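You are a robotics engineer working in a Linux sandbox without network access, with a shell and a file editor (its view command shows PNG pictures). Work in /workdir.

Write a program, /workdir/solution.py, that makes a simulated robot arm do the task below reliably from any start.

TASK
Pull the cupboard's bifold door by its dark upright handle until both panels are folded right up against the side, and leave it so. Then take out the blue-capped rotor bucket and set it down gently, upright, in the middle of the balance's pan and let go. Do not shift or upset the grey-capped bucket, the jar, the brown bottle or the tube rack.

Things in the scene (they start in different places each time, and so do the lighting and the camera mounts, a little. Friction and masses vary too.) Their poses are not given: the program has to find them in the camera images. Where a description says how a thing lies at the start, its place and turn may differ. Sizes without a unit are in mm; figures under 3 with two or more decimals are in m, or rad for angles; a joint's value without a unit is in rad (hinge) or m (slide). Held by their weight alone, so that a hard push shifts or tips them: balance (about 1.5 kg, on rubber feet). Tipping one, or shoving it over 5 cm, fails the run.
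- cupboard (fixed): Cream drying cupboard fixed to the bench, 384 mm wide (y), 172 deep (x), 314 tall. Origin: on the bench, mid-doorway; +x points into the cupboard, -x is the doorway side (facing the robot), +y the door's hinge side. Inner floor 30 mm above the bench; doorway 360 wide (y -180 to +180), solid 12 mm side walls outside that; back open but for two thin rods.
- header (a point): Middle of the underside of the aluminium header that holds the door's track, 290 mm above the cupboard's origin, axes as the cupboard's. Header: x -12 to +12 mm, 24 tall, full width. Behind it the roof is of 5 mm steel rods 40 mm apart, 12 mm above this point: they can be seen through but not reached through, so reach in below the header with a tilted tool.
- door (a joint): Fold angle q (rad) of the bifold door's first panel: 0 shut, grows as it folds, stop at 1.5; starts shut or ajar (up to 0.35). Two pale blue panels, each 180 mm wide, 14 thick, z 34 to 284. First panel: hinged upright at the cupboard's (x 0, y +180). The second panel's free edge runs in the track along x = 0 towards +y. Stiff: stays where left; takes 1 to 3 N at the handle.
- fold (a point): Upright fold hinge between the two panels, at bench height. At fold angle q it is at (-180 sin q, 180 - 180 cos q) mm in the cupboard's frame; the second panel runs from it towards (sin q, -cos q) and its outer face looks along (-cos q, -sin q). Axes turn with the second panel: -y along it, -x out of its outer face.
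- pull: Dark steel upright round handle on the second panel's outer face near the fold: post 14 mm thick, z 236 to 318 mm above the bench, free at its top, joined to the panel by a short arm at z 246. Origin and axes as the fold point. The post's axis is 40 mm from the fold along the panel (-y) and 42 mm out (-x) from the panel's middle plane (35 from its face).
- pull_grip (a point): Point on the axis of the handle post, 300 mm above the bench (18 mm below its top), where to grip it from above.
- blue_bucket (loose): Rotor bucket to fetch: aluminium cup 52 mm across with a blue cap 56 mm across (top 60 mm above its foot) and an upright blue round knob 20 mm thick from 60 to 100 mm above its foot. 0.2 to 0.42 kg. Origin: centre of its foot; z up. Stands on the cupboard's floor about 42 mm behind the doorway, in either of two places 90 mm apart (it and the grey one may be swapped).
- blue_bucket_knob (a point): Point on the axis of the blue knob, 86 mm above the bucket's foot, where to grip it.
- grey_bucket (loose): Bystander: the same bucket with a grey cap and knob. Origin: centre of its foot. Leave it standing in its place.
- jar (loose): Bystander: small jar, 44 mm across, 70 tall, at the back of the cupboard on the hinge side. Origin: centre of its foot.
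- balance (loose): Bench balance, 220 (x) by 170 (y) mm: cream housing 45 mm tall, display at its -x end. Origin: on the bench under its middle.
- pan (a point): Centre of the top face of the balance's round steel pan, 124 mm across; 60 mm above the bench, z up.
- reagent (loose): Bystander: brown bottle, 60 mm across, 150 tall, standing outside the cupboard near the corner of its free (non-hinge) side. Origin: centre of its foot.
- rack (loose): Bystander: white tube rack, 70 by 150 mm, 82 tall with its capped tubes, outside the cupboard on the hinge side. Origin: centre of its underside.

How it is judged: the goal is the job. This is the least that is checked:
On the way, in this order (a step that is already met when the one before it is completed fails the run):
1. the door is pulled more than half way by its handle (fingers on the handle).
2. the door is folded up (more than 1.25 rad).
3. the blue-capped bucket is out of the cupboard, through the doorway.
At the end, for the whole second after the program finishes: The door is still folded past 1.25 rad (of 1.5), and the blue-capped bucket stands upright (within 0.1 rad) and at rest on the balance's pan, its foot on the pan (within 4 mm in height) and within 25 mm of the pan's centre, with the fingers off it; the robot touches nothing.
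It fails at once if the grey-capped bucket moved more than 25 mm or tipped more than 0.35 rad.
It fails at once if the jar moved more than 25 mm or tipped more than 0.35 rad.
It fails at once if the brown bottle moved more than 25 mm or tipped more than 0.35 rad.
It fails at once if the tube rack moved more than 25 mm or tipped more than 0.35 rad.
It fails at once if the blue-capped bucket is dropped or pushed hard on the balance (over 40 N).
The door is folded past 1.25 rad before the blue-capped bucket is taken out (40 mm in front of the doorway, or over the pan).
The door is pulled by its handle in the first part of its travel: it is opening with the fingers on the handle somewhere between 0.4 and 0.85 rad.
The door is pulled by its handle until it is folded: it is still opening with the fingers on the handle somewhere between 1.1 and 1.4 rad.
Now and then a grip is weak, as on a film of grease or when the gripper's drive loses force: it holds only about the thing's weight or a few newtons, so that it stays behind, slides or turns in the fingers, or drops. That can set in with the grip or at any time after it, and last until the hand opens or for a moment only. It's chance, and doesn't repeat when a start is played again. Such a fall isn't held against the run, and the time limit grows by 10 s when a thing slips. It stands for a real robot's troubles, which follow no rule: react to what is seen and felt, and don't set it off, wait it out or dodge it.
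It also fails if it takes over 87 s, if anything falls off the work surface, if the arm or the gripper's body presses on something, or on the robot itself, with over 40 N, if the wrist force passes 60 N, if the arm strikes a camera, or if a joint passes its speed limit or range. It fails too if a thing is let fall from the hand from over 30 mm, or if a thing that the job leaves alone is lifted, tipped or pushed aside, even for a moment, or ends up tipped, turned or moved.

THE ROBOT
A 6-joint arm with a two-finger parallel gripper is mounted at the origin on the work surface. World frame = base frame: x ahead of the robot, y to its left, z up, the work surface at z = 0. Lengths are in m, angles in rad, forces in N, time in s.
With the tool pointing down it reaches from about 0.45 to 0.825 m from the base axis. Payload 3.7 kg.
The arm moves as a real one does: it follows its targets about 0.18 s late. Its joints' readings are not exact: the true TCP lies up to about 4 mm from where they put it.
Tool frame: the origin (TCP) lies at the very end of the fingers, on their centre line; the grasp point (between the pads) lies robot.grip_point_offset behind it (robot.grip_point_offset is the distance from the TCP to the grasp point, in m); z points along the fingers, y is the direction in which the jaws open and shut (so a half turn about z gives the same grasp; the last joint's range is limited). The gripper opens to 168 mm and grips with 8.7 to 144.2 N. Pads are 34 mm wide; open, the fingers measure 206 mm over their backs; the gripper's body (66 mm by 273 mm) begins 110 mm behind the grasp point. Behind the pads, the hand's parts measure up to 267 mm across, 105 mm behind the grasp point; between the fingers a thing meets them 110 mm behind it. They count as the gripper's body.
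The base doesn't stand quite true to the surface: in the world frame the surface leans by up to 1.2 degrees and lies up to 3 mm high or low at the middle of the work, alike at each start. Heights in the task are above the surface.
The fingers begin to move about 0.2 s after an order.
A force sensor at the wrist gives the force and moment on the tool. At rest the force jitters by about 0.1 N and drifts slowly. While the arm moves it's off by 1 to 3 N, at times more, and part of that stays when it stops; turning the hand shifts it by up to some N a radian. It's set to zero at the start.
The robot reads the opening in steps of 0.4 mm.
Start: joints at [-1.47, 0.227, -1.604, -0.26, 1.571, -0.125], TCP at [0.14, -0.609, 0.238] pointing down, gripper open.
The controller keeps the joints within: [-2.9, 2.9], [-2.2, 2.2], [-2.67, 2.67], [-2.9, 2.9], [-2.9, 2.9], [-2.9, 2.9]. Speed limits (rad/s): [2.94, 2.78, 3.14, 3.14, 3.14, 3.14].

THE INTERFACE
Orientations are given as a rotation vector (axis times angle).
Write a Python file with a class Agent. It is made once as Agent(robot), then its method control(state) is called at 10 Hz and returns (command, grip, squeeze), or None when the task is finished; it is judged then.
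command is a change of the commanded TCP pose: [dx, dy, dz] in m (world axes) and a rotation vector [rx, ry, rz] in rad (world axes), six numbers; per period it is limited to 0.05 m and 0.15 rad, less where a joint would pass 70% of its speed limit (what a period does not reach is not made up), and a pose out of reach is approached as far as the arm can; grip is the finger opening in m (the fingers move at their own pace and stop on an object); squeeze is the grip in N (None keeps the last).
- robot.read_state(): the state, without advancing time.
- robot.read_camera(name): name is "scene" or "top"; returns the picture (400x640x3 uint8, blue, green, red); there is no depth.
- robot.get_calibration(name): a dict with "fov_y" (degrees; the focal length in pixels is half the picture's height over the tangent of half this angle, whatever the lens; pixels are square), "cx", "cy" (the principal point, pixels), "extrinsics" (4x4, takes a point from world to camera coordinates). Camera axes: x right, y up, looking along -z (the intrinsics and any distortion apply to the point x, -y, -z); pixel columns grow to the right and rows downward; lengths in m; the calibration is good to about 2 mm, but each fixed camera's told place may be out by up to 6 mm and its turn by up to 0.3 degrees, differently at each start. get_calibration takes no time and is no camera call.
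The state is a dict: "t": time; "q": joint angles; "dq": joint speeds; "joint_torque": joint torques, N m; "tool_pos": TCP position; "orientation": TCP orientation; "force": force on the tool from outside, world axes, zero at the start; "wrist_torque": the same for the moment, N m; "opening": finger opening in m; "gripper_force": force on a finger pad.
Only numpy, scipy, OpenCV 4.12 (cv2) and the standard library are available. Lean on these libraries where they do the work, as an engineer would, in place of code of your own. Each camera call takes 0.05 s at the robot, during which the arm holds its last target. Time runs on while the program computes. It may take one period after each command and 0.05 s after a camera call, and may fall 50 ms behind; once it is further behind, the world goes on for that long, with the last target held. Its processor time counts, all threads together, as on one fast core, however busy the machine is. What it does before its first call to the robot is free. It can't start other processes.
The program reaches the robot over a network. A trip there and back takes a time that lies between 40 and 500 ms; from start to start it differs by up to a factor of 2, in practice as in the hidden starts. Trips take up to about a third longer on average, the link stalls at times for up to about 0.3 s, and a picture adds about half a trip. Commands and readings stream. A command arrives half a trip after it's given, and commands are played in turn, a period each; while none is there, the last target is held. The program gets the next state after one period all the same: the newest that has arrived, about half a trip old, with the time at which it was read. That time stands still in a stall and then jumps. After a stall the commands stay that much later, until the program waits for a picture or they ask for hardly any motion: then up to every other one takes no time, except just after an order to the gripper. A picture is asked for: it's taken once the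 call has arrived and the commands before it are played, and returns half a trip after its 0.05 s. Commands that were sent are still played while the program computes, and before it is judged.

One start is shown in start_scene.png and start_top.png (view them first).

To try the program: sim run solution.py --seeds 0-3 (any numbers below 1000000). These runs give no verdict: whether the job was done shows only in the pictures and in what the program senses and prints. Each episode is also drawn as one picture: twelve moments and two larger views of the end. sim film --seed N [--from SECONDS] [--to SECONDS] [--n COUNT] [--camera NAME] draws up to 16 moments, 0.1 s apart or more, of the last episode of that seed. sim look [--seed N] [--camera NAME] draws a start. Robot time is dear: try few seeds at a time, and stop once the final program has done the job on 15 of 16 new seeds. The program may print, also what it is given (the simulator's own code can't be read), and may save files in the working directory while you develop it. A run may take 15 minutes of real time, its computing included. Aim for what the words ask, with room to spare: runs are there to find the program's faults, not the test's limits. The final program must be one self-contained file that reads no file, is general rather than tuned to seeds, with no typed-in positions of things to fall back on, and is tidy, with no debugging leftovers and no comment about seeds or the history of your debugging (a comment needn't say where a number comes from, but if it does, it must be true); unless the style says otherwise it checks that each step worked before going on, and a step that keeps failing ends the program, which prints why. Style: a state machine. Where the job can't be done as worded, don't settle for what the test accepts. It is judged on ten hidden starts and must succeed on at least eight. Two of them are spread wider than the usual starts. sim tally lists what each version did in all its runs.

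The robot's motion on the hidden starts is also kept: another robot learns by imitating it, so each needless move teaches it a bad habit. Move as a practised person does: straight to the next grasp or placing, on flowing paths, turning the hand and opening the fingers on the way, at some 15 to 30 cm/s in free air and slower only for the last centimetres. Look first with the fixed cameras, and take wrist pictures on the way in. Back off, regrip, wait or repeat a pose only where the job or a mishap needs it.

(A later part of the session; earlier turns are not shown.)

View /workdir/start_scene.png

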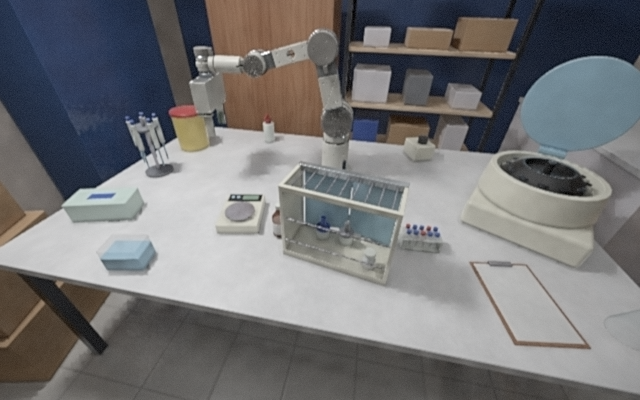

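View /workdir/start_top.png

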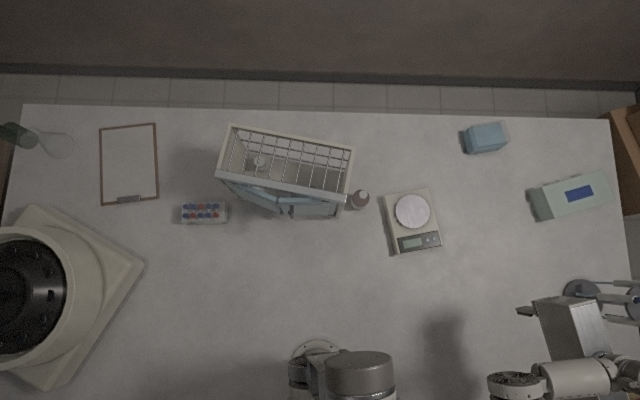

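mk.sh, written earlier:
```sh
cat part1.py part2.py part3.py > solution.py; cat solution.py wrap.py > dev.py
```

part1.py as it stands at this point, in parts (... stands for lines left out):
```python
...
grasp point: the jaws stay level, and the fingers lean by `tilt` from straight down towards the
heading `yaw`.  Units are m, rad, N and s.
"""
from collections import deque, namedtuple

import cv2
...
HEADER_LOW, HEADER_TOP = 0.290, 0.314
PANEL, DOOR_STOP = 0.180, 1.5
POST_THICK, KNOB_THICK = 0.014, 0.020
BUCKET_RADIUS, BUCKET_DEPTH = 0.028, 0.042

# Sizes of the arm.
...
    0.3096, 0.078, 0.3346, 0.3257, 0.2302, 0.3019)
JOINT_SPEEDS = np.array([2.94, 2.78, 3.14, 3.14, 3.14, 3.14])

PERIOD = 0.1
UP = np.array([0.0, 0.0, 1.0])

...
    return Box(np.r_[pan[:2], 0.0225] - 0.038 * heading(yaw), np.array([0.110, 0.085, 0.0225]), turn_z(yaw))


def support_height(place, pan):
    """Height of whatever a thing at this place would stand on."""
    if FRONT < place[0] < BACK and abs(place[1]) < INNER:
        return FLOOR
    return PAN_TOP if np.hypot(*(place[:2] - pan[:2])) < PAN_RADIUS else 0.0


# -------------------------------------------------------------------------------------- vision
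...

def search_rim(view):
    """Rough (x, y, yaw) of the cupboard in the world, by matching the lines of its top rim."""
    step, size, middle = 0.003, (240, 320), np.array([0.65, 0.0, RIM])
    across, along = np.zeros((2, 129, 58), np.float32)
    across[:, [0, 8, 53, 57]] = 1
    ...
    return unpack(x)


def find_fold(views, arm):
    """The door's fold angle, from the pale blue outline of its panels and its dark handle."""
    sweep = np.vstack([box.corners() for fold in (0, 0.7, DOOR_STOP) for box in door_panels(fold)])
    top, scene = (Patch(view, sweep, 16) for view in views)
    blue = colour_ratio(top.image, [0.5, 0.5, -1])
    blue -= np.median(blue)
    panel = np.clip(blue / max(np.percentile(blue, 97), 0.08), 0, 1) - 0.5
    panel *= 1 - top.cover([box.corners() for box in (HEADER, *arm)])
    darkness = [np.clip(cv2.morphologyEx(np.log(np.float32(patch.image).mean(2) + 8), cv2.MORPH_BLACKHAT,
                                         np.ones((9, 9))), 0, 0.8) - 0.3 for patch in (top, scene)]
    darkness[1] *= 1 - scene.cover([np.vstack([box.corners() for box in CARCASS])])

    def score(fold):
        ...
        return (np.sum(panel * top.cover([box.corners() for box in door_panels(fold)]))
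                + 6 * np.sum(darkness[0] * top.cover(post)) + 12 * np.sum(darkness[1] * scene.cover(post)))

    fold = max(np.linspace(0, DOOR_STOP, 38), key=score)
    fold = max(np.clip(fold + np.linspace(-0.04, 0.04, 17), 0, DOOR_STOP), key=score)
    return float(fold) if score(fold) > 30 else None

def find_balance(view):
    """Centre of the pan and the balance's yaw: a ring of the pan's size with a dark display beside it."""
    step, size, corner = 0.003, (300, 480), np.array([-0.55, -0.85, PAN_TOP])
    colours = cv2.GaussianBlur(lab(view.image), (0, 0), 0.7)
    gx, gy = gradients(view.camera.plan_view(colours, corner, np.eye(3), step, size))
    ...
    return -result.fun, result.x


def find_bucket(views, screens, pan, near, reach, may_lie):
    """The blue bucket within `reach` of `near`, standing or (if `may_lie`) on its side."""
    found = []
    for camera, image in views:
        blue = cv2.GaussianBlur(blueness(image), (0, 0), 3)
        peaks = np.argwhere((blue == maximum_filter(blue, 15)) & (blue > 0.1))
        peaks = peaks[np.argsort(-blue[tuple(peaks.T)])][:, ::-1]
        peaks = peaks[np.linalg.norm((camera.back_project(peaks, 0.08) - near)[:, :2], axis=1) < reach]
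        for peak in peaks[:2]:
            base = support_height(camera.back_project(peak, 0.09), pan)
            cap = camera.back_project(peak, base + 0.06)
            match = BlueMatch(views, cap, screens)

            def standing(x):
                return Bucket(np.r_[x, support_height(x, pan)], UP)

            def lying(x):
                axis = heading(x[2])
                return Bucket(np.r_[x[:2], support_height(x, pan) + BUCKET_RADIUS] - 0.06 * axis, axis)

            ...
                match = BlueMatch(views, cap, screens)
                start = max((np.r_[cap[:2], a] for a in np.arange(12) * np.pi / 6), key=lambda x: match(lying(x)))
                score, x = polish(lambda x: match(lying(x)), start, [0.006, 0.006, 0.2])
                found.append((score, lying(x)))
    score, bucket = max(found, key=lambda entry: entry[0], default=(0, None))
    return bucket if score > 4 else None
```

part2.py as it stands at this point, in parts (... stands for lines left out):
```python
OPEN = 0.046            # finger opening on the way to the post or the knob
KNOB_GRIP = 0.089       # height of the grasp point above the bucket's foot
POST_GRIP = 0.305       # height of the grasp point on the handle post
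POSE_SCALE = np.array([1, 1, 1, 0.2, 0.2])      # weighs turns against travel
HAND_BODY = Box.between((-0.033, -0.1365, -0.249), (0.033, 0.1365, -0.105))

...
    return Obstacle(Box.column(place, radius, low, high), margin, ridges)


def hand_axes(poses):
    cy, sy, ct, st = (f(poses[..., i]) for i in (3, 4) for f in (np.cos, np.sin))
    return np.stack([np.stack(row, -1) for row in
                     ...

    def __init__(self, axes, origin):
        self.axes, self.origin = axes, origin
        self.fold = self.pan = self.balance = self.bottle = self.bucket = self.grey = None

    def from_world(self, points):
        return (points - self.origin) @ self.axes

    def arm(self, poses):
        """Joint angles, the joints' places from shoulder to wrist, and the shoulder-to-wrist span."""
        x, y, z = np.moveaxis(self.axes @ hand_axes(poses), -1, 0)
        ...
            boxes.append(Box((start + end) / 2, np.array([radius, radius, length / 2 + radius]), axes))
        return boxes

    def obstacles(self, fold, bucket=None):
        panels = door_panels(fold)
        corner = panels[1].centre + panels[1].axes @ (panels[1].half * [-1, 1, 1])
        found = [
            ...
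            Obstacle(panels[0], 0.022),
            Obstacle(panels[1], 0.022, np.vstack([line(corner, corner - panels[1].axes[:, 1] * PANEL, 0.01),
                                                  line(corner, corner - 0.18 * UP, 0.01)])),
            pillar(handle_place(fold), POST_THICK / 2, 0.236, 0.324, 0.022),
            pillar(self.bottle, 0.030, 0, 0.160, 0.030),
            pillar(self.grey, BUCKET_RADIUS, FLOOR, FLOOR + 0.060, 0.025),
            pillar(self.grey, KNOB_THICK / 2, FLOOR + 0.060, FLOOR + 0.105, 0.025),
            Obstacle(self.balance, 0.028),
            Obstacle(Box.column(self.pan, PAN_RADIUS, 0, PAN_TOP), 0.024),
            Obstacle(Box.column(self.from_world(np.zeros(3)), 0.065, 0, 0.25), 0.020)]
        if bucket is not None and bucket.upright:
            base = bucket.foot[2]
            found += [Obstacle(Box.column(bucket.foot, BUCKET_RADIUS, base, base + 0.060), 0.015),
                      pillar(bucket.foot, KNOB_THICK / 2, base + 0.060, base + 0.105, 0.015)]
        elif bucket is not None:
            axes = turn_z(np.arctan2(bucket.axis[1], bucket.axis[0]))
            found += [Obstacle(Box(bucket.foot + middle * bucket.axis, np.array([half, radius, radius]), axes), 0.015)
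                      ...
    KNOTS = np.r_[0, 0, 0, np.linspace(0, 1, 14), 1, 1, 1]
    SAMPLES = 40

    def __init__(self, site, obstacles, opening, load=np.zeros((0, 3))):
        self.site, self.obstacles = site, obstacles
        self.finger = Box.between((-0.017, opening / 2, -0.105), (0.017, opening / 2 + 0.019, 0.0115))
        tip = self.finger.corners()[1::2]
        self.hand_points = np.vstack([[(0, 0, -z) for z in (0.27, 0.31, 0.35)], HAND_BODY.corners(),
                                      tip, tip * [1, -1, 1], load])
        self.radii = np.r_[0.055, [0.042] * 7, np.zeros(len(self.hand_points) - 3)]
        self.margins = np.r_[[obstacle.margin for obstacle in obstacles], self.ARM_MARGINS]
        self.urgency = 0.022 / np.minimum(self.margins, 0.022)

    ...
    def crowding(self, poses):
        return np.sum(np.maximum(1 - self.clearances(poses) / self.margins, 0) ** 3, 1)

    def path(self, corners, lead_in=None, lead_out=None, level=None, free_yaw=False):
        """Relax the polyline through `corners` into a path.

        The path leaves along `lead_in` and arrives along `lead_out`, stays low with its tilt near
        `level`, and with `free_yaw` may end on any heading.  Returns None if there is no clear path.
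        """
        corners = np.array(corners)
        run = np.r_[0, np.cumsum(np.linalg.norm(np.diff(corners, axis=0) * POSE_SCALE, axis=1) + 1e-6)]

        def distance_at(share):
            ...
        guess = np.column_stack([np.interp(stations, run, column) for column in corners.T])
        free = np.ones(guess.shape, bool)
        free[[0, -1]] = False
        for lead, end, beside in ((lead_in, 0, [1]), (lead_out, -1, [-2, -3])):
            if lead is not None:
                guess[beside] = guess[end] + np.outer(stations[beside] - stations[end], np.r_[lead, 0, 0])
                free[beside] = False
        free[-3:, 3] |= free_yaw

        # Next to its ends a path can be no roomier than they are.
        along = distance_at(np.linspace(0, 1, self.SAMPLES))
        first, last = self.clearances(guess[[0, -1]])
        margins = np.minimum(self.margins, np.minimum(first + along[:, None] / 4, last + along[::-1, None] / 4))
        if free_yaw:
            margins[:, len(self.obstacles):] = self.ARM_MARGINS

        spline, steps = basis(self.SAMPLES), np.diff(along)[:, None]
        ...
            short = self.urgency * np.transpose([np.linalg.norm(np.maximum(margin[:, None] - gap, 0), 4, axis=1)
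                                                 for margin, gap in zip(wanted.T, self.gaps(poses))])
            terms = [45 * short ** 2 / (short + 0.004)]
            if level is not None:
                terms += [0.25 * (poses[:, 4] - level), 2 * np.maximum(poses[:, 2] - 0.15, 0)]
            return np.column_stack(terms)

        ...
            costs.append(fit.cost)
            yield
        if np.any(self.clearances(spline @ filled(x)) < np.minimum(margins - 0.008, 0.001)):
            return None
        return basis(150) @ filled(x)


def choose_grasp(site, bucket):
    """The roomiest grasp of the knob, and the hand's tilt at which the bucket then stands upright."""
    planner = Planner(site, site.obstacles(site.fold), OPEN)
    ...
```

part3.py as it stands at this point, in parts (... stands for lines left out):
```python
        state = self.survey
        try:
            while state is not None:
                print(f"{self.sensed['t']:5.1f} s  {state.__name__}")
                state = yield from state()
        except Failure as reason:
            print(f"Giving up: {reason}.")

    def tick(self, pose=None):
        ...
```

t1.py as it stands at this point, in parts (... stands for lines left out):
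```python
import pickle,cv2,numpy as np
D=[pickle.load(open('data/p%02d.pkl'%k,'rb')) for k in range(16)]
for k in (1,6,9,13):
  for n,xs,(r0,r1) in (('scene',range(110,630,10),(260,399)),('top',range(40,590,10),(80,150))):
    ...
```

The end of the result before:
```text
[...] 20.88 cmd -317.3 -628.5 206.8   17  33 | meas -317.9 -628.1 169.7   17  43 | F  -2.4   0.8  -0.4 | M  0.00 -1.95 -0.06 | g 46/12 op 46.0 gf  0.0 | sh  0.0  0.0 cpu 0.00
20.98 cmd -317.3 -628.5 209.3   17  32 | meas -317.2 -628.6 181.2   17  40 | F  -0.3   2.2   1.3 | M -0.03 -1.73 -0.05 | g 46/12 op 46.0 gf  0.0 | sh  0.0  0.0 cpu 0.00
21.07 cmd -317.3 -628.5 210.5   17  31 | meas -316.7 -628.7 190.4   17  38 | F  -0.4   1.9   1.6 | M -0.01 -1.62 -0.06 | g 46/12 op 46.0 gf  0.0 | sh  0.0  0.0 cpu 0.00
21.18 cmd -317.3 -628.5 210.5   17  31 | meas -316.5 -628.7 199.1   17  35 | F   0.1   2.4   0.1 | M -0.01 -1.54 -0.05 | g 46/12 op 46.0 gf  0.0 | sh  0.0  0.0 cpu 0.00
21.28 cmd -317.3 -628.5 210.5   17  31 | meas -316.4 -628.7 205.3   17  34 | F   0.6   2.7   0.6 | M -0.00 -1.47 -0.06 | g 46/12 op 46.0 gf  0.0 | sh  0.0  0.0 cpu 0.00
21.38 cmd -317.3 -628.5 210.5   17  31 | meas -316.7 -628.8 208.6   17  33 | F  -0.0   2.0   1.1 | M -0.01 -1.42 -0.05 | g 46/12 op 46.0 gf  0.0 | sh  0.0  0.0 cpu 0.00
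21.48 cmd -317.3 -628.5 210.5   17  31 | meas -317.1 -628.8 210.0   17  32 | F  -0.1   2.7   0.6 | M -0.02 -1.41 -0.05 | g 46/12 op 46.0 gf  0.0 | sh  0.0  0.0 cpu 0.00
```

```bash
cd /workdir; python3 - <<'EOF'
s=open('part1.py').read()
s=s.replace("(240, 320), np.array([0.65","(230, 340), np.array([0.66").replace("0.003, (300, 480), np.array([-0.55, -0.85, PAN_TOP])","0.003, (320, 300), np.array([-0.65, -0.95, PAN_TOP])")
s=s.replace('''def find_fold(views, arm):
    """The door's fold angle, from the pale blue outline of its panels and its dark handle."""''','''def find_fold(views, arm=(), low=0.0, high=DOOR_STOP):
    """The door's fold angle, from the pale blue outline of its panels and its dark handle."""''')
s=s.replace('''    panel *= 1 - top.cover([box.corners() for box in (HEADER, *arm)])
''','''    unhidden = 1 - top.cover([box.corners() for box in (HEADER, *arm)])
    panel *= unhidden
''').replace('''    darkness[1] *= 1''','''    darkness[0] *= unhidden
    darkness[1] *= 1''').replace("np.linspace(0, DOOR_STOP, 38)","np.linspace(low, high, int((high - low) / 0.04) + 2)")
s=s.replace('''        peaks = peaks[np.linalg.norm((camera.back_project(peaks, 0.08) - near)[:, :2], axis=1) < reach]
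        for peak in peaks[:2]:''','''        places = camera.back_project(peaks, 0.08)[:, :2]
        for peak in peaks[(np.linalg.norm(places - near[:2], axis=1) < reach) & (places[:, 1] < INNER)][:2]:''')
s=s.replace("found.append((score, lying(x)))","found.append((0.9 * score, lying(x)))")
s=s.replace('''BUCKET_RADIUS, BUCKET_DEPTH = 0.028, 0.042''','''BUCKET_RADIUS, BUCKET_DEPTH, BUCKET_SPACING = 0.028, 0.042, 0.090''')
s=s.replace('''def support_height(place, pan):
    """Height of whatever a thing at this place would stand on."""
    if FRONT < place[0] < BACK and abs(place[1]) < INNER:
        return FLOOR
    return PAN_TOP if np.hypot(*(place[:2] - pan[:2])) < PAN_RADIUS else 0.0
''','''def in_cupboard(place):
    return FRONT < place[0] < BACK and abs(place[1]) < INNER
''')
s=s.replace("def find_bucket(views, screens, pan, near, reach, may_lie):","def find_bucket(views, screens, support_height, near, reach, may_lie):").replace(", pan)\n            cap",")\n            cap").replace("support_height(x, pan)","support_height(x)")
open('part1.py','w').write(s)

s=open('part2.py').read()
s=s.replace('''self.bottle = self.bucket = self.grey = None
''','''self.bottle = self.bucket = None
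        self.neighbours = []    # where the grey bucket may stand
''')
s=s.replace('''    def arm(self, poses):''','''    def bearing(self, place):
        """Heading from the robot's base to a place."""
        ahead = place[:3] - self.from_world(np.zeros(3))
        return np.arctan2(ahead[1], ahead[0])

    def support_height(self, place):
        """Height of whatever a thing at this place would rest on."""
        if in_cupboard(place):
            return FLOOR
        if np.hypot(*(place[:2] - self.pan[:2])) < PAN_RADIUS:
            return PAN_TOP
        return 2 * self.balance.half[2] if self.balance.distance(np.r_[place[:2], 0.02]) < 0 else 0.0

    def screens(self):
        """The fixed things that can hide the bucket from a camera."""
        return CARCASS + BACK_RODS + door_panels(self.fold) + [Box.column(self.bottle, 0.025, 0, 0.12)]

    def arm(self, poses):''')
s=s.replace('''    def obstacles(self, fold, bucket=None):
        panels = door_panels(fold)''','''    def sight_room(self, poses, spot, eye):
        """How far the hand and the arm stay from the line of sight between `eye` and `spot`."""
        direction = (eye - spot) / np.linalg.norm(eye - spot)
        ray = line(spot, spot + 0.6 * direction, 0.02)
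        chain = self.arm(poses)[1]
        links = np.linspace(chain[:, :-1], chain[:, 1:], 6, axis=1) - spot
        return np.minimum(HAND_BODY.distance((ray - poses[:, None, :3]) @ hand_axes(poses)).min(1),
                          np.linalg.norm(np.cross(links, direction), axis=-1).min((1, 2)) - 0.055)

    def obstacles(self, bucket=None):
        panels = door_panels(self.fold)''').replace("pillar(handle_place(fold)","pillar(handle_place(self.fold)")
s=s.replace('''            pillar(self.grey, BUCKET_RADIUS, FLOOR, FLOOR + 0.060, 0.025),
            pillar(self.grey, KNOB_THICK / 2, FLOOR + 0.060, FLOOR + 0.105, 0.025),
''','')
s=s.replace('''        if bucket is not None and bucket.upright:
            base = bucket.foot[2]
            found += [Obstacle(Box.column(bucket.foot, BUCKET_RADIUS, base, base + 0.060), 0.015),
                      pillar(bucket.foot, KNOB_THICK / 2, base + 0.060, base + 0.105, 0.015)]
''','''        for foot in self.neighbours:
            found += standing_bucket(foot, 0.025)
        if bucket is not None and bucket.upright:
            found += standing_bucket(bucket.foot, 0.015)
''')
s=s.replace('''def hand_axes''','''def standing_bucket(foot, margin):
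    return [Obstacle(Box.column(foot, BUCKET_RADIUS, foot[2], foot[2] + 0.060), margin),
            pillar(foot, KNOB_THICK / 2, foot[2] + 0.060, foot[2] + 0.105, margin)]


def hand_axes''')
s=s.replace('''    def __init__(self, site, obstacles, opening, load=np.zeros((0, 3))):
        self.site, self.obstacles = site, obstacles
''','''    def __init__(self, site, opening, bucket=None, load=np.zeros((0, 3))):
        """`bucket` is the bucket where it is in the way; `load` is its hull in the hand's frame."""
        self.site, self.obstacles = site, site.obstacles(bucket)
''').replace("for obstacle in obstacles], self","for obstacle in self.obstacles], self")
s=s.replace('''    def path(self, corners, lead_in=None, lead_out=None, level=None, free_yaw=False):
        """Relax the polyline through `corners` into a path.

        The path leaves along `lead_in` and arrives along `lead_out`, stays low with its tilt near
        `level`, and with `free_yaw` may end on any heading.  Returns None if there is no clear path.
        """
        corners = np.array(corners)
''','''    def route(self, start, goal):
        """A rough way between two poses: by the doorway's middle, round the bottle, or else from above."""
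        def gate(pose):
            if pose[0] > -0.04 and abs(pose[1]) < INNER and pose[2] < 0.2:
                return np.array([-0.07, (pose[1] - 0.03) / 2, pose[2] + 0.03, pose[3] / 2, 0.4])
            return pose + [0, 0, 0.05, 0, 0]

        leave, enter = gate(start), gate(goal)
        middle, bottle = (leave + enter) / 2, self.site.bottle
        if (leave[1] - bottle[1]) * (enter[1] - bottle[1]) < 0:
            middle[:2] = min(bottle[0] - 0.09, middle[0], -0.08), bottle[1]
        elif max(leave[1], enter[1]) > 0.05 and min(leave[2], enter[2]) < 0.25 < max(leave[2], enter[2]):
            middle[:3] = -0.13, -0.03, max(leave[2], enter[2]) - 0.04
        return np.array([start, leave, middle, enter, goal])

    def path(self, start, goal, rise=False, descend=False, level=None):
        """A smooth path that, if asked, leaves straight up and arrives straight down.

        A `level` is the tilt at which a load is upright: the path then stays low and near that tilt,
        and may end on any heading.
        """
        corners = self.route(start, goal)
''')
s=s.replace('''        for lead, end, beside in ((lead_in, 0, [1]), (lead_out, -1, [-2, -3])):
            if lead is not None:
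                guess[beside] = guess[end] + np.outer(stations[beside] - stations[end], np.r_[lead, 0, 0])
                free[beside] = False
        free[-3:, 3] |= free_yaw
''','''        for wanted, end, beside in ((rise, 0, [1]), (descend, -1, [-2, -3])):
            if wanted:
                guess[beside] = guess[end] + np.outer(np.abs(stations[beside] - stations[end]), [0, 0, 1, 0, 0])
                free[beside] = False
        free[-3:, 3] |= level is not None
''').replace("        if free_yaw:\n","        if level is not None:\n").replace('''0.001)):
            return None''','''0.001)):
            raise Failure("the arm has no clear way to where it must go")''')
a=s.index("def choose_grasp"); b=s.index("def timed")
s=s[:a]+'''def choose_grasp(site):
    """The roomiest grasp of the knob, and the hand's tilt at which the bucket then stands upright."""
    bucket, planner = site.bucket, Planner(site, OPEN)
    knob = bucket.foot + KNOB_GRIP * bucket.axis
    ahead = site.bearing(knob)
    if bucket.upright:
        turns = np.mgrid[-1.3:1.31:0.1, 0:1.05:0.08].reshape(2, -1).T + [ahead, 0]
    else:
        # The hand comes in over the knob's end, and a quarter turn about the jaws stands the bucket up.
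        along = np.arctan2(bucket.axis[1], bucket.axis[0]) - ahead
        turns = np.array([(ahead + wrap(along + half_turn), sign * tilt)
                          for half_turn, sign in ((0, -1), (np.pi, 1)) for tilt in np.arange(0.35, 1.0, 0.05)])

    def level(tilt):
        return tilt if bucket.upright else tilt - np.sign(tilt) * np.pi / 2

    def cost(turns):
        poses = np.column_stack([np.tile(knob, (len(turns), 1)), turns])
        return planner.crowding(poses) + 0.02 * level(turns[:, 1]) ** 2 + 0.002 * (turns[:, 0] - ahead) ** 2

    best = turns[cost(turns).argmin()]
    yield
    if bucket.upright:
        best = polish(lambda turn: -cost(turn[None])[0], best, [0.04, 0.04])[1]
        yield
    grasp = np.r_[knob, best]
    if planner.clearances(grasp[None]).min() < 0.002:
        raise Failure("there is no room for the hand at the bucket's knob")
    return grasp, level(best[1])


def plan_withdrawal(site, start, spot, eyes, room, bucket=None):
    """A short way up and off that leaves `room` round the view of `spot` from one of the eyes."""
    planner = Planner(site, OPEN, bucket)
    moves = np.mgrid[-0.24:0.25:0.04, -0.32:0.33:0.04, 0.07:0.26:0.06, 0:1, -1:0:0.35].reshape(5, -1).T
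    moves[:, 4] *= start[4]
    poses = start + moves[np.argsort(np.linalg.norm(moves * POSE_SCALE, axis=1))]
    for batch in np.array_split(poses, 10):
        good = np.max([site.sight_room(batch, spot, eye) for eye in eyes], 0) > room
        good &= planner.crowding(batch) == 0
        yield
        if good.any():
            return (yield from planner.path(start, batch[good.argmax()], rise=not in_cupboard(start)))
    raise Failure("the arm cannot get out of the cameras' way")


def plan_fetch(site, start, rise, cameras):
    """Paths from `start` to the bucket's knob, from there to just above the pan, and away again."""
    grasp, level = yield from choose_grasp(site)
    reach = yield from Planner(site, OPEN, site.bucket).path(start, grasp, rise=rise)

    planner = Planner(site, KNOB_THICK, load=(site.bucket.hull() - grasp[:3]) @ hand_axes(grasp))
    ends = np.array([(*site.pan + (KNOB_GRIP + HOVER) * UP, site.bearing(site.pan) + turn, level)
                     for turn in np.arange(-2.6, 2.61, 0.1)])
    end = ends[np.argmin(planner.crowding(ends) + 0.02 * (ends[:, 3] - grasp[3]) ** 2)]
    carry = yield from planner.path(grasp, end, rise=True, descend=True, level=level)

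    placed = Bucket(site.pan, UP)
    eyes = [camera.eye for camera in cameras if camera.sees(placed.hull(), CARCASS).all()]
    leave = yield from plan_withdrawal(site, carry[-1] - [0, 0, HOVER, 0, 0], site.pan + 0.06 * UP, eyes, 0.025, placed)
    return reach, carry, leave


'''+s[b:]
s=s.replace("POSE_SCALE = ","HOVER = 0.004           # the bucket is lowered by feel from this far above the pan\nPOSE_SCALE = ",1)
open('part2.py','w').write(s)
EOF
cat > part3.py <<'EOF'

# ------------------------------------------------------------------------------- state machine

class Job:
    """A planning generator that can be advanced a slice at a time."""

    def __init__(self, steps):
        self.steps, self.done, self.value, self.error = steps, False, None, None

    def advance(self):
        try:
            if not self.done:
                next(self.steps)
        except StopIteration as stop:
            self.done, self.value = True, stop.value
        except Failure as error:
            self.done, self.error = True, error

    def result(self):
        while not self.done:
            self.advance()
        if self.error:
            raise self.error
        return self.value


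class Agent:
    """Each state is a generator that yields one command per period and returns the next state.

    survey > reach_handle > pull_door > reach_knob > carry > set_down > inspect; a missed or lost
    grip leads to relocate_door or relocate_bucket, and from there back to the reach.
    """
    HANDLE_SQUEEZE, CARRY_SQUEEZE, PLACE_SQUEEZE = 14, 50, 12
    BUMP_FORCE = 18
    MAX_TRIES = 4

    def __init__(self, robot):
        self.robot = robot
        self.sensed = robot.read_state()
        self.place = np.array(self.sensed["tool_pos"])              # the commanded TCP, in the world
        self.turn = Rotation.from_rotvec(self.sensed["orientation"])
        self.opening, self.squeeze = OPEN, self.HANDLE_SQUEEZE
        self.site = self.cameras = self.pose = self.fetch = None
        self.lowering = self.last_held = None
        self.lifts = deque(maxlen=12)                               # the latest upward forces
        self.tries = Counter()
        self.machine = self.run()

    def control(self, state):
        if state["t"] > self.sensed["t"]:
            self.lifts.append(state["force"][2])
        self.sensed = state
        return next(self.machine, None)

    def run(self):
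        state = self.survey
        try:
            while state is not None:
                print(f"{self.sensed['t']:5.1f} s  {state.__name__}")
                self.count(state.__name__)
                state = yield from state()
        except Failure as reason:
            print(f"Giving up: {reason}.")

    def count(self, step):
        self.tries[step] += 1
        if self.tries[step] > self.MAX_TRIES:
            raise Failure(f"{step} has come up {self.MAX_TRIES} times without the job getting done")

    # Sensing

    def measured_pose(self):
        axes = Rotation.from_rotvec(self.sensed["orientation"]).as_matrix()
        place = self.site.from_world(self.sensed["tool_pos"] - self.robot.grip_point_offset * axes[:, 2])
        axes = self.site.axes.T @ axes
        return np.r_[place, np.arctan2(axes[0, 1], -axes[1, 1]), np.arctan2(axes[2, 0], -axes[2, 2])]

    def force(self):
        return self.sensed["force"] @ self.site.axes

    def holds(self, thickness):
        return thickness - 0.005 < self.sensed["opening"] < thickness + 0.008

    def look(self):
        return [View(camera, self.robot.read_camera(name)) for camera, name in zip(self.cameras, CAMERAS)]

    def look_for_bucket(self, views, near, reach):
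        screens = self.site.screens() + self.site.arm_boxes(self.pose)
        return find_bucket(views, screens, self.site.support_height, near, reach, may_lie=True)

    # Moving

    def tick(self, pose=None):
        """Command one period, and plan ahead in what is left of it."""
        if pose is not None:
            self.pose = np.array(pose)
        axes = self.site.axes @ hand_axes(self.pose)
        place = self.site.axes @ self.pose[:3] + self.site.origin + self.robot.grip_point_offset * axes[:, 2]
        turn = Rotation.from_matrix(axes)
        command = np.r_[place - self.place, (turn * self.turn.inv()).as_rotvec()]
        self.place, self.turn = place, turn
        yield command, self.opening, self.squeeze
        if self.fetch is not None:
            self.fetch.advance()

    def wait(self, periods, until=lambda: False):
        for _ in range(periods):
            if until():
                return True
            yield from self.tick()
        return until()

    def schedule(self, path, speed, arrival=0.3):
        """Poses, period by period, along a path whose start is first drawn to where the hand is."""
        fade = np.clip(1 - np.linspace(0, 3, len(path)), 0, 1) ** 2
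        return timed(self.site, path + np.outer(fade, self.pose - path[0]), speed, arrival)

    def follow(self, poses, holding=None):
        """Play the poses; stop and return False if the thing of thickness `holding` is lost.

        On a bump the hand backs off, shifts the scene a little the way it was pushed, and goes on.
        """
        for index, pose in enumerate(poses):
            if holding and not self.holds(holding):
                yield from self.tick((self.pose + pose) / 2)
                return False
            if index > 6 and np.linalg.norm(self.force()) > self.BUMP_FORCE:
                print(f"Bumped into something ({np.round(self.force())} N).")
                self.count("a bump")
                self.site.origin = self.site.origin + 0.004 * self.sensed["force"] / np.linalg.norm(self.force())
                resume = max(index - 9, 0)
                for earlier in poses[resume:index - 1][::-1]:
                    yield from self.tick(earlier)
                return (yield from self.follow(poses[resume:], holding))
            self.last_held = self.measured_pose() if holding else self.last_held
            yield from self.tick(pose)
        return True

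    def reach_and_grip(self, path, speed, thickness, squeeze):
        """Go along the path and close on its end; True if something of that thickness is firmly held."""
        poses = self.schedule(path, speed)
        self.opening = OPEN
        yield from self.follow(poses[:-2])
        self.opening, self.squeeze = 0.0, squeeze
        yield from self.follow(poses[-2:])
        for _ in range(2):
            if (yield from self.wait(14, lambda: self.sensed["opening"] < 0.004 or (
                    self.holds(thickness) and self.sensed["gripper_force"] > 0.7 * squeeze))):
                return self.holds(thickness)
            print("The grip is not firm; closing again.")
            yield from self.let_go(6)
            self.opening = 0.0
        return False

    def let_go(self, periods=2):
        self.opening = OPEN
        yield from self.wait(periods)

    def settle(self):
        """Wait for the arm to arrive; if it stops short, take that as its target."""
        if not (yield from self.wait(12, lambda: np.linalg.norm(self.sensed["tool_pos"] - self.place) < 0.004)):
            self.place = np.array(self.sensed["tool_pos"])
            self.turn = Rotation.from_rotvec(self.sensed["orientation"])
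            self.pose = self.measured_pose()

    # States

    def survey(self):
        """Find everything with the fixed cameras."""
        images = [self.robot.read_camera(name) for name in CAMERAS]
        found = find_cupboard([View(Camera.from_calibration(self.robot.get_calibration(name), len(image)), image)
                               for name, image in zip(CAMERAS, images)])
        missing = self.survey_things(images, *found) if found else "cupboard"
        if missing:
            print(f"Cannot make out the {missing}.")
            yield np.zeros(6), self.opening, self.squeeze
            return self.survey
        self.pose = self.measured_pose()
        return self.reach_handle

    def survey_things(self, images, axes, origin, cameras):
        """Fill in the site; returns the name of a thing that was not found, if any."""
        self.site, self.cameras = Site(axes, origin), cameras
        site, views = self.site, list(map(View, cameras, images))
        site.fold, balance = find_fold(views), find_balance(views[0])
        if site.fold is None or balance is None:
            return "balance" if balance is None else "door"
        site.pan, site.balance = balance[0], balance_housing(*balance)
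        site.bottle = find_bottle(views[0], site.balance)
        if site.bottle is None:
            return "bottle"
        bucket = find_bucket(views, site.screens(), lambda _: FLOOR, np.array([BUCKET_DEPTH, 0]), INNER, may_lie=False)
        if bucket is None:
            return "blue bucket"
        # The cameras judge its depth in the cupboard no better than the description does.
        site.bucket = Bucket(np.r_[(bucket.foot[0] + BUCKET_DEPTH) / 2, bucket.foot[1:]], UP)
        beside = [site.bucket.foot + [0, side * BUCKET_SPACING, 0] for side in (-1, 1)]
        site.neighbours = [foot for foot in beside if abs(foot[1]) < INNER - BUCKET_RADIUS]
        return None

    def reach_handle(self):
        """Come down on the handle's post with the jaws along the doorway, and grip it."""
        site = self.site
        goal = np.r_[handle_place(site.fold)[:2], POST_GRIP, 0, 0]
        goal[0] = min(goal[0], FRONT - 0.033)       # keeps the pads off the header when the door is shut
        path = Job(Planner(site, OPEN).path(self.pose, goal, descend=True)).result()
        if not (yield from self.reach_and_grip(path, 0.29, POST_THICK, self.HANDLE_SQUEEZE)):
            return self.relocate_door
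        # The jaws draw the hand onto the post, which shows by how much the cameras are out sideways.
        site.origin = site.origin + site.axes[:, 1] * np.clip(self.measured_pose()[1] - goal[1], -0.01, 0.01)
        return self.pull_door

    def pull_door(self):
        """Take the handle along its arc to the door's stop, yielding to any force across the arc."""
        site, start = self.site, self.site.fold
        arc = handle_place(np.linspace(start, DOOR_STOP, 80))
        arc = self.pose + np.pad(arc - arc[0], ((0, 0), (0, 2)))
        site.fold = DOOR_STOP
        self.fetch = Job(plan_fetch(site, arc[-1], True, self.cameras))
        poses = timed(site, arc, 0.16)
        give = np.zeros(5)
        for pose, step in zip(poses, np.diff(poses, axis=0, prepend=arc[:1])):
            if not self.holds(POST_THICK):
                break
            across = np.cross(UP, step[:3]) / (np.linalg.norm(step) + 1e-9)
            push = self.force() @ across
            give[:3] += 4e-5 * (push - np.clip(push, -5, 5)) * across
            yield from self.tick(pose + give)
        else:
            arrived = yield from self.wait(12, lambda: self.measured_pose()[1] > arc[-1, 1] - 0.004)
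            if arrived and self.holds(POST_THICK):
                yield from self.let_go()
                return self.reach_knob
        site.fold, self.fetch = start, None
        return self.relocate_door

    def relocate_door(self):
        """The handle was missed or has slipped: lift off it and see where the door stands."""
        print("The handle is not in the fingers.")
        self.opening = OPEN
        above = np.r_[self.pose[:2], POST_GRIP + 0.05, 0, 0]
        yield from self.follow(self.schedule(np.linspace(self.pose, above, 30), 0.2))
        yield from self.settle()
        fold = find_fold(self.look(), self.site.arm_boxes(self.pose), low=max(self.site.fold - 0.1, 0))
        if fold is None:
            return self.relocate_door
        self.site.fold = fold
        return self.reach_handle

    def reach_knob(self):
        """Reach for the bucket's knob and grip it."""
        reach = self.fetch.result()[0]
        self.last_held = reach[-1]
        if (yield from self.reach_and_grip(reach, 0.27, KNOB_THICK, self.CARRY_SQUEEZE)):
            return self.carry
        return self.relocate_bucket

    def carry(self):
        """Take the bucket out and round the bottle, until it is coming down over the pan."""
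        poses = self.schedule(self.fetch.result()[1], 0.24, arrival=0.13)
        away = np.linalg.norm((poses - poses[-1]) * POSE_SCALE, axis=1) > 0.035
        split = len(poses) - away[::-1].argmax() if away.any() else len(poses) // 2
        self.lowering = poses[split:]
        if (yield from self.follow(poses[:split], holding=KNOB_THICK)):
            return self.set_down
        return self.relocate_bucket

    def set_down(self):
        """Lower the bucket until the pan takes its weight, and let go."""
        self.squeeze = self.PLACE_SQUEEZE       # light enough that the knob slides before the pan is pressed hard
        hanging = np.median(self.lifts)
        creep = self.lowering[-1] - np.outer(np.arange(1, 60) * 0.0004, [0, 0, 1, 0, 0])
        for pose in np.vstack([self.lowering, creep]):
            self.last_held = self.measured_pose()
            if not self.holds(KNOB_THICK):
                return self.relocate_bucket
            if self.lifts[-1] > hanging + 3:
                self.pose[2] = max(self.pose[2], self.last_held[2] - 0.003)
                if (yield from self.wait(3, lambda: min(self.lifts[-1], self.lifts[-2]) > hanging + 3.5)):
                    self.pose[2] = max(self.pose[2], self.last_held[2] - 0.002)
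                    yield from self.let_go()
                    return self.inspect
            yield from self.tick(pose)
        raise Failure("the bucket does not meet the pan")

    def inspect(self):
        """Draw the hand away and see that the bucket stands in the middle of the pan."""
        site = self.site
        yield from self.follow(self.schedule(self.fetch.result()[2], 0.2))
        yield from self.settle()
        views = self.look()
        bucket = self.look_for_bucket(views, site.pan, 0.12)
        if bucket is None or not self.is_placed(bucket):
            return self.relocate_bucket
        return self.finish(views, bucket)

    def relocate_bucket(self):
        """The bucket is not where it should be: find it at rest, and plan to fetch it from there."""
        print("The bucket is neither in the fingers nor on the pan.")
        site, spot = self.site, np.r_[self.last_held[:2], 0.06]
        self.opening, self.fetch = OPEN, None
        yield from self.settle()
        bucket = None
        if site.bucket.upright and np.linalg.norm((spot - site.bucket.foot)[:2]) < 0.08:
            bucket = self.look_for_bucket(self.look(), spot, 0.12)
        if bucket is not None and bucket.upright and np.linalg.norm(bucket.foot - site.bucket.foot) < 0.012:
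            bucket = Bucket((bucket.foot + site.bucket.foot) / 2, UP)
        else:
            path = Job(plan_withdrawal(site, self.pose, spot, [self.cameras[0].eye], 0.08)).result()
            yield from self.follow(self.schedule(path, 0.27))
            yield from self.settle()
            views, bucket = yield from self.watch_bucket(spot)
            if self.is_placed(bucket):
                return self.finish(views, bucket)
        print(f"It {'stands' if bucket.upright else 'lies'} at {np.round(bucket.foot, 3)} in the cupboard's frame.")
        site.bucket = bucket
        self.fetch = Job(plan_fetch(site, self.pose, False, self.cameras))
        return self.reach_knob

    def watch_bucket(self, spot):
        """Look until the bucket is seen standing, or lying still."""
        before = None
        for _ in range(10):
            views = self.look()
            bucket = self.look_for_bucket(views, spot, 0.3)
            if bucket is not None and (bucket.upright or (
                    before is not None and np.linalg.norm(bucket.hull().mean(0) - before.hull().mean(0)) < 0.004)):
                return views, bucket
            before = bucket
            yield from self.wait(2)
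        raise Failure("the bucket cannot be seen at rest anywhere near where it was lost")

    def is_placed(self, bucket):
        return bucket.upright and np.linalg.norm(bucket.foot - self.site.pan) < 0.017

    def finish(self, views, bucket):
        fold = find_fold(views, self.site.arm_boxes(self.pose))
        if fold is None or fold < 1.35:
            raise Failure("the bucket is on the pan, but the door is not seen to be folded")
        print(f"Done: the door is at {fold:.2f} rad and the bucket "
              f"{1000 * np.linalg.norm(bucket.foot - self.site.pan):.0f} mm from the middle of the pan.")
EOF
sed -i 's/^from collections import deque/from collections import Counter, deque/; s/^PERIOD = 0.1/CAMERAS = ("top", "scene")\nPERIOD = 0.1/' part1.py
cat > t9.py <<'EOF'
import pickle,time,sys
exec(open('part1.py').read()+open('part2.py').read())
np.set_printoptions(precision=2,suppress=True,linewidth=220)
def run(g):
    T=[]
    while True:
        t=time.process_time()
        try: next(g); T.append(time.process_time()-t)
        except StopIteration as e: return e.value,T
def mk(k,y=None,shift=0):
    A,o,f,pan,yaw,b,foot=pickle.load(open('sites.pkl','rb'))[k]; d=pickle.load(open('data/p%02d.pkl'%k,'rb'))
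    s=Site(A,o+[shift,0,0]); s.f0=f; s.fold=1.5; s.pan=pan-[shift,0,0]; s.balance=balance_housing(s.pan,yaw); s.bottle=b if b[1]>-.3 else np.array([.01,-.24,0])
    s.cams=[Camera.from_calibration(d[n+'_cal'],400).in_frame(A,s.origin) for n in CAMERAS]
    y=foot[1] if y is None else y
    s.bucket=Bucket(np.array([.04,y,.03]),UP); s.neighbours=[np.array([.04,y+d,.03]) for d in (-.09,.09) if abs(y+d)<.152]; return s
if __name__=='__main__':
  for k in range(16):
    for y in (-.076,.014):
        s=mk(k,y,float(sys.argv[1]))
        try: (r,c,l),T=run(plan_fetch(s,np.r_[handle_place(1.5)[:2],POST_GRIP,0,0],True,s.cams))
        except Failure as e: print(k,y,s.origin,e); continue
        P=Planner(s,OPEN); cr=P.clearances(r)[30:]; 
        P=Planner(s,.02,load=(s.bucket.hull()-c[0,:3])@hand_axes(c[0])); cc=P.clearances(c)[15:-25]
        print(k,y,s.origin[:2],'grasp',np.degrees(c[0,3:]).round(),'reach %.0f/%.0f carry %.0f(%d)/%.0f'%(cr[:,:-6].min()*1e3,cr[:,-6:].min()*1e3,cc[:,2:-6].min()*1e3,cc[:,2:-6].min(0).argmin()+2,cc[:,-6:].min()*1e3),'tilt',np.degrees(c[0,4]-c[:,4].min()).round(),'endyaw',np.degrees(c[-1,3]).round(),'zmax %.3f'%c[:,2].max(),'T',len(timed(s,r,.27)),len(timed(s,c,.25)),'leave',l[-1]-l[0],'cpu %.2f %.2f n%d'%(sum(T),max(T),len(T)))
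EOF
sh mk.sh; OMP_NUM_THREADS=1 python3 t9.py 0
```

```text
0 -0.076 [0.54 0.1 ] grasp [-13.  43.] reach 19/7 carry 19(3)/7 tilt 26.0 endyaw -5.0 zmax 0.186 T 30 33 leave [ 0.    0.    0.07  0.   -0.23] cpu 0.86 0.11 n14
0 0.014 [0.54 0.1 ] grasp [20. 47.] reach 19/7 carry 18(3)/7 tilt 30.0 endyaw 15.0 zmax 0.186 T 32 38 leave [ 0.    0.    0.07  0.   -0.25] cpu 0.93 0.12 n15
1 -0.076 [0.64 0.19] grasp [-13.  43.] reach 19/116 carry 19(3)/49 tilt 0.0 endyaw -12.0 zmax 0.186 T 28 37 leave [ 0.    0.    0.07  0.   -0.23] cpu 0.87 0.10 n14
1 0.014 [0.64 0.19] grasp [20. 47.] reach 20/96 carry 21(3)/31 tilt 0.0 endyaw 15.0 zmax 0.187 T 28 40 leave [ 0.    0.    0.07  0.   -0.25] cpu 0.93 0.14 n14
2 -0.076 [0.58 0.06] grasp [-13.  43.] reach 19/27 carry 19(3)/7 tilt 18.0 endyaw -6.0 zmax 0.184 T 30 29 leave [ 0.    0.    0.07  0.   -0.23] cpu 0.74 0.11 n13
2 0.014 [0.58 0.06] grasp [20. 47.] reach 19/10 carry 19(3)/7 tilt 22.0 endyaw 8.0 zmax 0.185 T 31 33 leave [ 0.    0.    0.07  0.   -0.25] cpu 0.93 0.11 n17
3 -0.076 [0.63 0.14] grasp [-13.  43.] reach 19/88 carry 21(7)/46 tilt 0.0 endyaw -12.0 zmax 0.185 T 28 32 leave [ 0.    0.    0.07  0.   -0.23] cpu 0.58 0.08 n12
3 0.014 [0.63 0.14] grasp [20. 47.] reach 20/66 carry 21(3)/36 tilt 0.0 endyaw 18.0 zmax 0.185 T 29 35 leave [ 0.    0.    0.07  0.   -0.25] cpu 0.78 0.09 n15
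4 -0.076 [0.64 0.  ] grasp [-13.  43.] reach 19/83 carry 20(3)/54 tilt 0.0 endyaw -10.0 zmax 0.184 T 28 27 leave [ 0.    0.    0.07  0.   -0.23] cpu 0.58 0.08 n13
4 0.014 [0.64 0.  ] grasp [20. 47.] reach 20/61 carry 20(3)/50 tilt 0.0 endyaw 14.0 zmax 0.184 T 29 30 leave [ 0.    0.    0.07  0.   -0.25] cpu 0.82 0.10 n15
5 -0.076 [0.64 0.08] grasp [-13.  43.] reach 19/89 carry 20(3)/15 tilt 0.0 endyaw -13.0 zmax 0.184 T 28 26 leave [ 0.    0.    0.07  0.   -0.23] cpu 0.55 0.09 n12
5 0.014 [0.64 0.08] grasp [20. 47.] reach 20/66 carry 20(3)/8 tilt 0.0 endyaw 16.0 zmax 0.184 T 29 30 leave [ 0.    0.    0.07  0.   -0.25] cpu 0.82 0.08 n17
6 -0.076 [0.6  0.15] grasp [-13.  43.] reach 19/61 carry 20(2)/8 tilt 16.0 endyaw -14.0 zmax 0.187 T 29 26 leave [ 0.    0.    0.07  0.   -0.23] cpu 0.55 0.09 n12
6 0.014 [0.6  0.15] grasp [20. 47.] reach 20/37 carry 20(3)/7 tilt 18.0 endyaw 20.0 zmax 0.187 T 30 30 leave [ 0.    0.    0.07  0.   -0.25] cpu 0.58 0.09 n14
7 -0.076 [0.57 0.11] grasp [-13.  43.] reach 19/32 carry 19(11)/8 tilt 0.0 endyaw -12.0 zmax 0.184 T 30 28 leave [ 0.    0.    0.07  0.   -0.23] cpu 0.59 0.07 n14
7 0.014 [0.57 0.11] grasp [20. 47.] reach 20/9 carry 20(3)/8 tilt 15.0 endyaw 17.0 zmax 0.185 T 30 32 leave [ 0.    0.    0.07  0.   -0.25] cpu 0.87 0.11 n15
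8 -0.076 [0.5  0.04] grasp [-13.  43.] reach 16/5 carry 14(2)/2 tilt 30.0 endyaw 7.0 zmax 0.184 T 32 37 leave [ 0.    0.    0.07  0.   -0.23] cpu 0.98 0.11 n15
8 0.014 [0.5  0.04] grasp [19. 45.] reach 13/3 carry 8(7)/4 tilt 32.0 endyaw 7.0 zmax 0.185 T 33 38 leave [ 0.    0.    0.07  0.   -0.24] cpu 1.09 0.13 n15
9 -0.076 [0.64 0.12] grasp [-13.  43.] reach 19/96 carry 21(7)/8 tilt 12.0 endyaw -14.0 zmax 0.186 T 28 33 leave [ 0.    0.    0.07  0.   -0.23] cpu 0.71 0.09 n13
9 0.014 [0.64 0.12] grasp [20. 47.] reach 20/76 carry 20(3)/8 tilt 10.0 endyaw 20.0 zmax 0.186 T 29 35 leave [ 0.    0.    0.07  0.   -0.25] cpu 1.00 0.10 n16
10 -0.076 [ 0.56 -0.04] grasp [-13.  43.] reach 19/15 carry 20(2)/7 tilt 14.0 endyaw -10.0 zmax 0.183 T 30 24 leave [-0.04  0.    0.07  0.   -0.23] cpu 0.78 0.10 n13
10 0.014 [ 0.56 -0.04] grasp [20. 47.] reach 19/7 carry 20(2)/8 tilt 16.0 endyaw 18.0 zmax 0.184 T 31 29 leave [ 0.    0.    0.07  0.   -0.25] cpu 0.92 0.11 n15
11 -0.076 [0.53 0.16] grasp [-13.  43.] reach 19/7 carry 19(3)/7 tilt 26.0 endyaw 28.0 zmax 0.186 T 30 31 leave [ 0.    0.    0.07  0.   -0.23] cpu 0.96 0.13 n15
11 0.014 [0.53 0.16] grasp [20. 47.] reach 20/8 carry 19(3)/7 tilt 30.0 endyaw 33.0 zmax 0.187 T 32 34 leave [ 0.    0.    0.07  0.   -0.25] cpu 1.22 0.14 n17
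12 -0.076 [0.66 0.  ] grasp [-13.  43.] reach 19/108 carry 20(2)/8 tilt 3.0 endyaw 8.0 zmax 0.184 T 28 27 leave [-0.04  0.    0.07  0.   -0.23] cpu 0.54 0.06 n13
12 0.014 [0.66 0.  ] grasp [20. 47.] reach 20/88 carry 20(3)/10 tilt 1.0 endyaw 22.0 zmax 0.184 T 29 30 leave [ 0.    0.    0.07  0.   -0.25] cpu 0.63 0.08 n14
13 -0.076 [ 0.48  0.16 -0.  ] the arm has no clear way to where it must go
13 0.014 [0.48 0.16] grasp [18. 45.] reach 15/5 carry 12(7)/5 tilt 34.0 endyaw 16.0 zmax 0.188 T 35 41 leave [ 0.    0.    0.07  0.   -0.24] cpu 0.87 0.10 n15
14 -0.076 [0.6  0.12] grasp [-13.  43.] reach 19/61 carry 20(3)/50 tilt 0.0 endyaw -13.0 zmax 0.184 T 29 26 leave [ 0.    0.    0.07  0.   -0.23] cpu 0.80 0.11 n13
14 0.014 [0.6  0.12] grasp [20. 47.] reach 20/39 carry 20(3)/39 tilt 0.0 endyaw 16.0 zmax 0.184 T 29 29 leave [ 0.    0.    0.07  0.   -0.25] cpu 0.70 0.08 n16
15 -0.076 [0.53 0.04] grasp [-13.  43.] reach 19/7 carry 19(2)/7 tilt 27.0 endyaw -10.0 zmax 0.188 T 31 32 leave [ 0.    0.    0.07  0.   -0.23] cpu 0.81 0.09 n17
15 0.014 [0.53 0.04] grasp [20. 47.] reach 17/6 carry 16(3)/6 tilt 30.0 endyaw 15.0 zmax 0.190 T 32 37 leave [ 0.    0.    0.07  0.   -0.25] cpu 0.70 0.09 n14
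```

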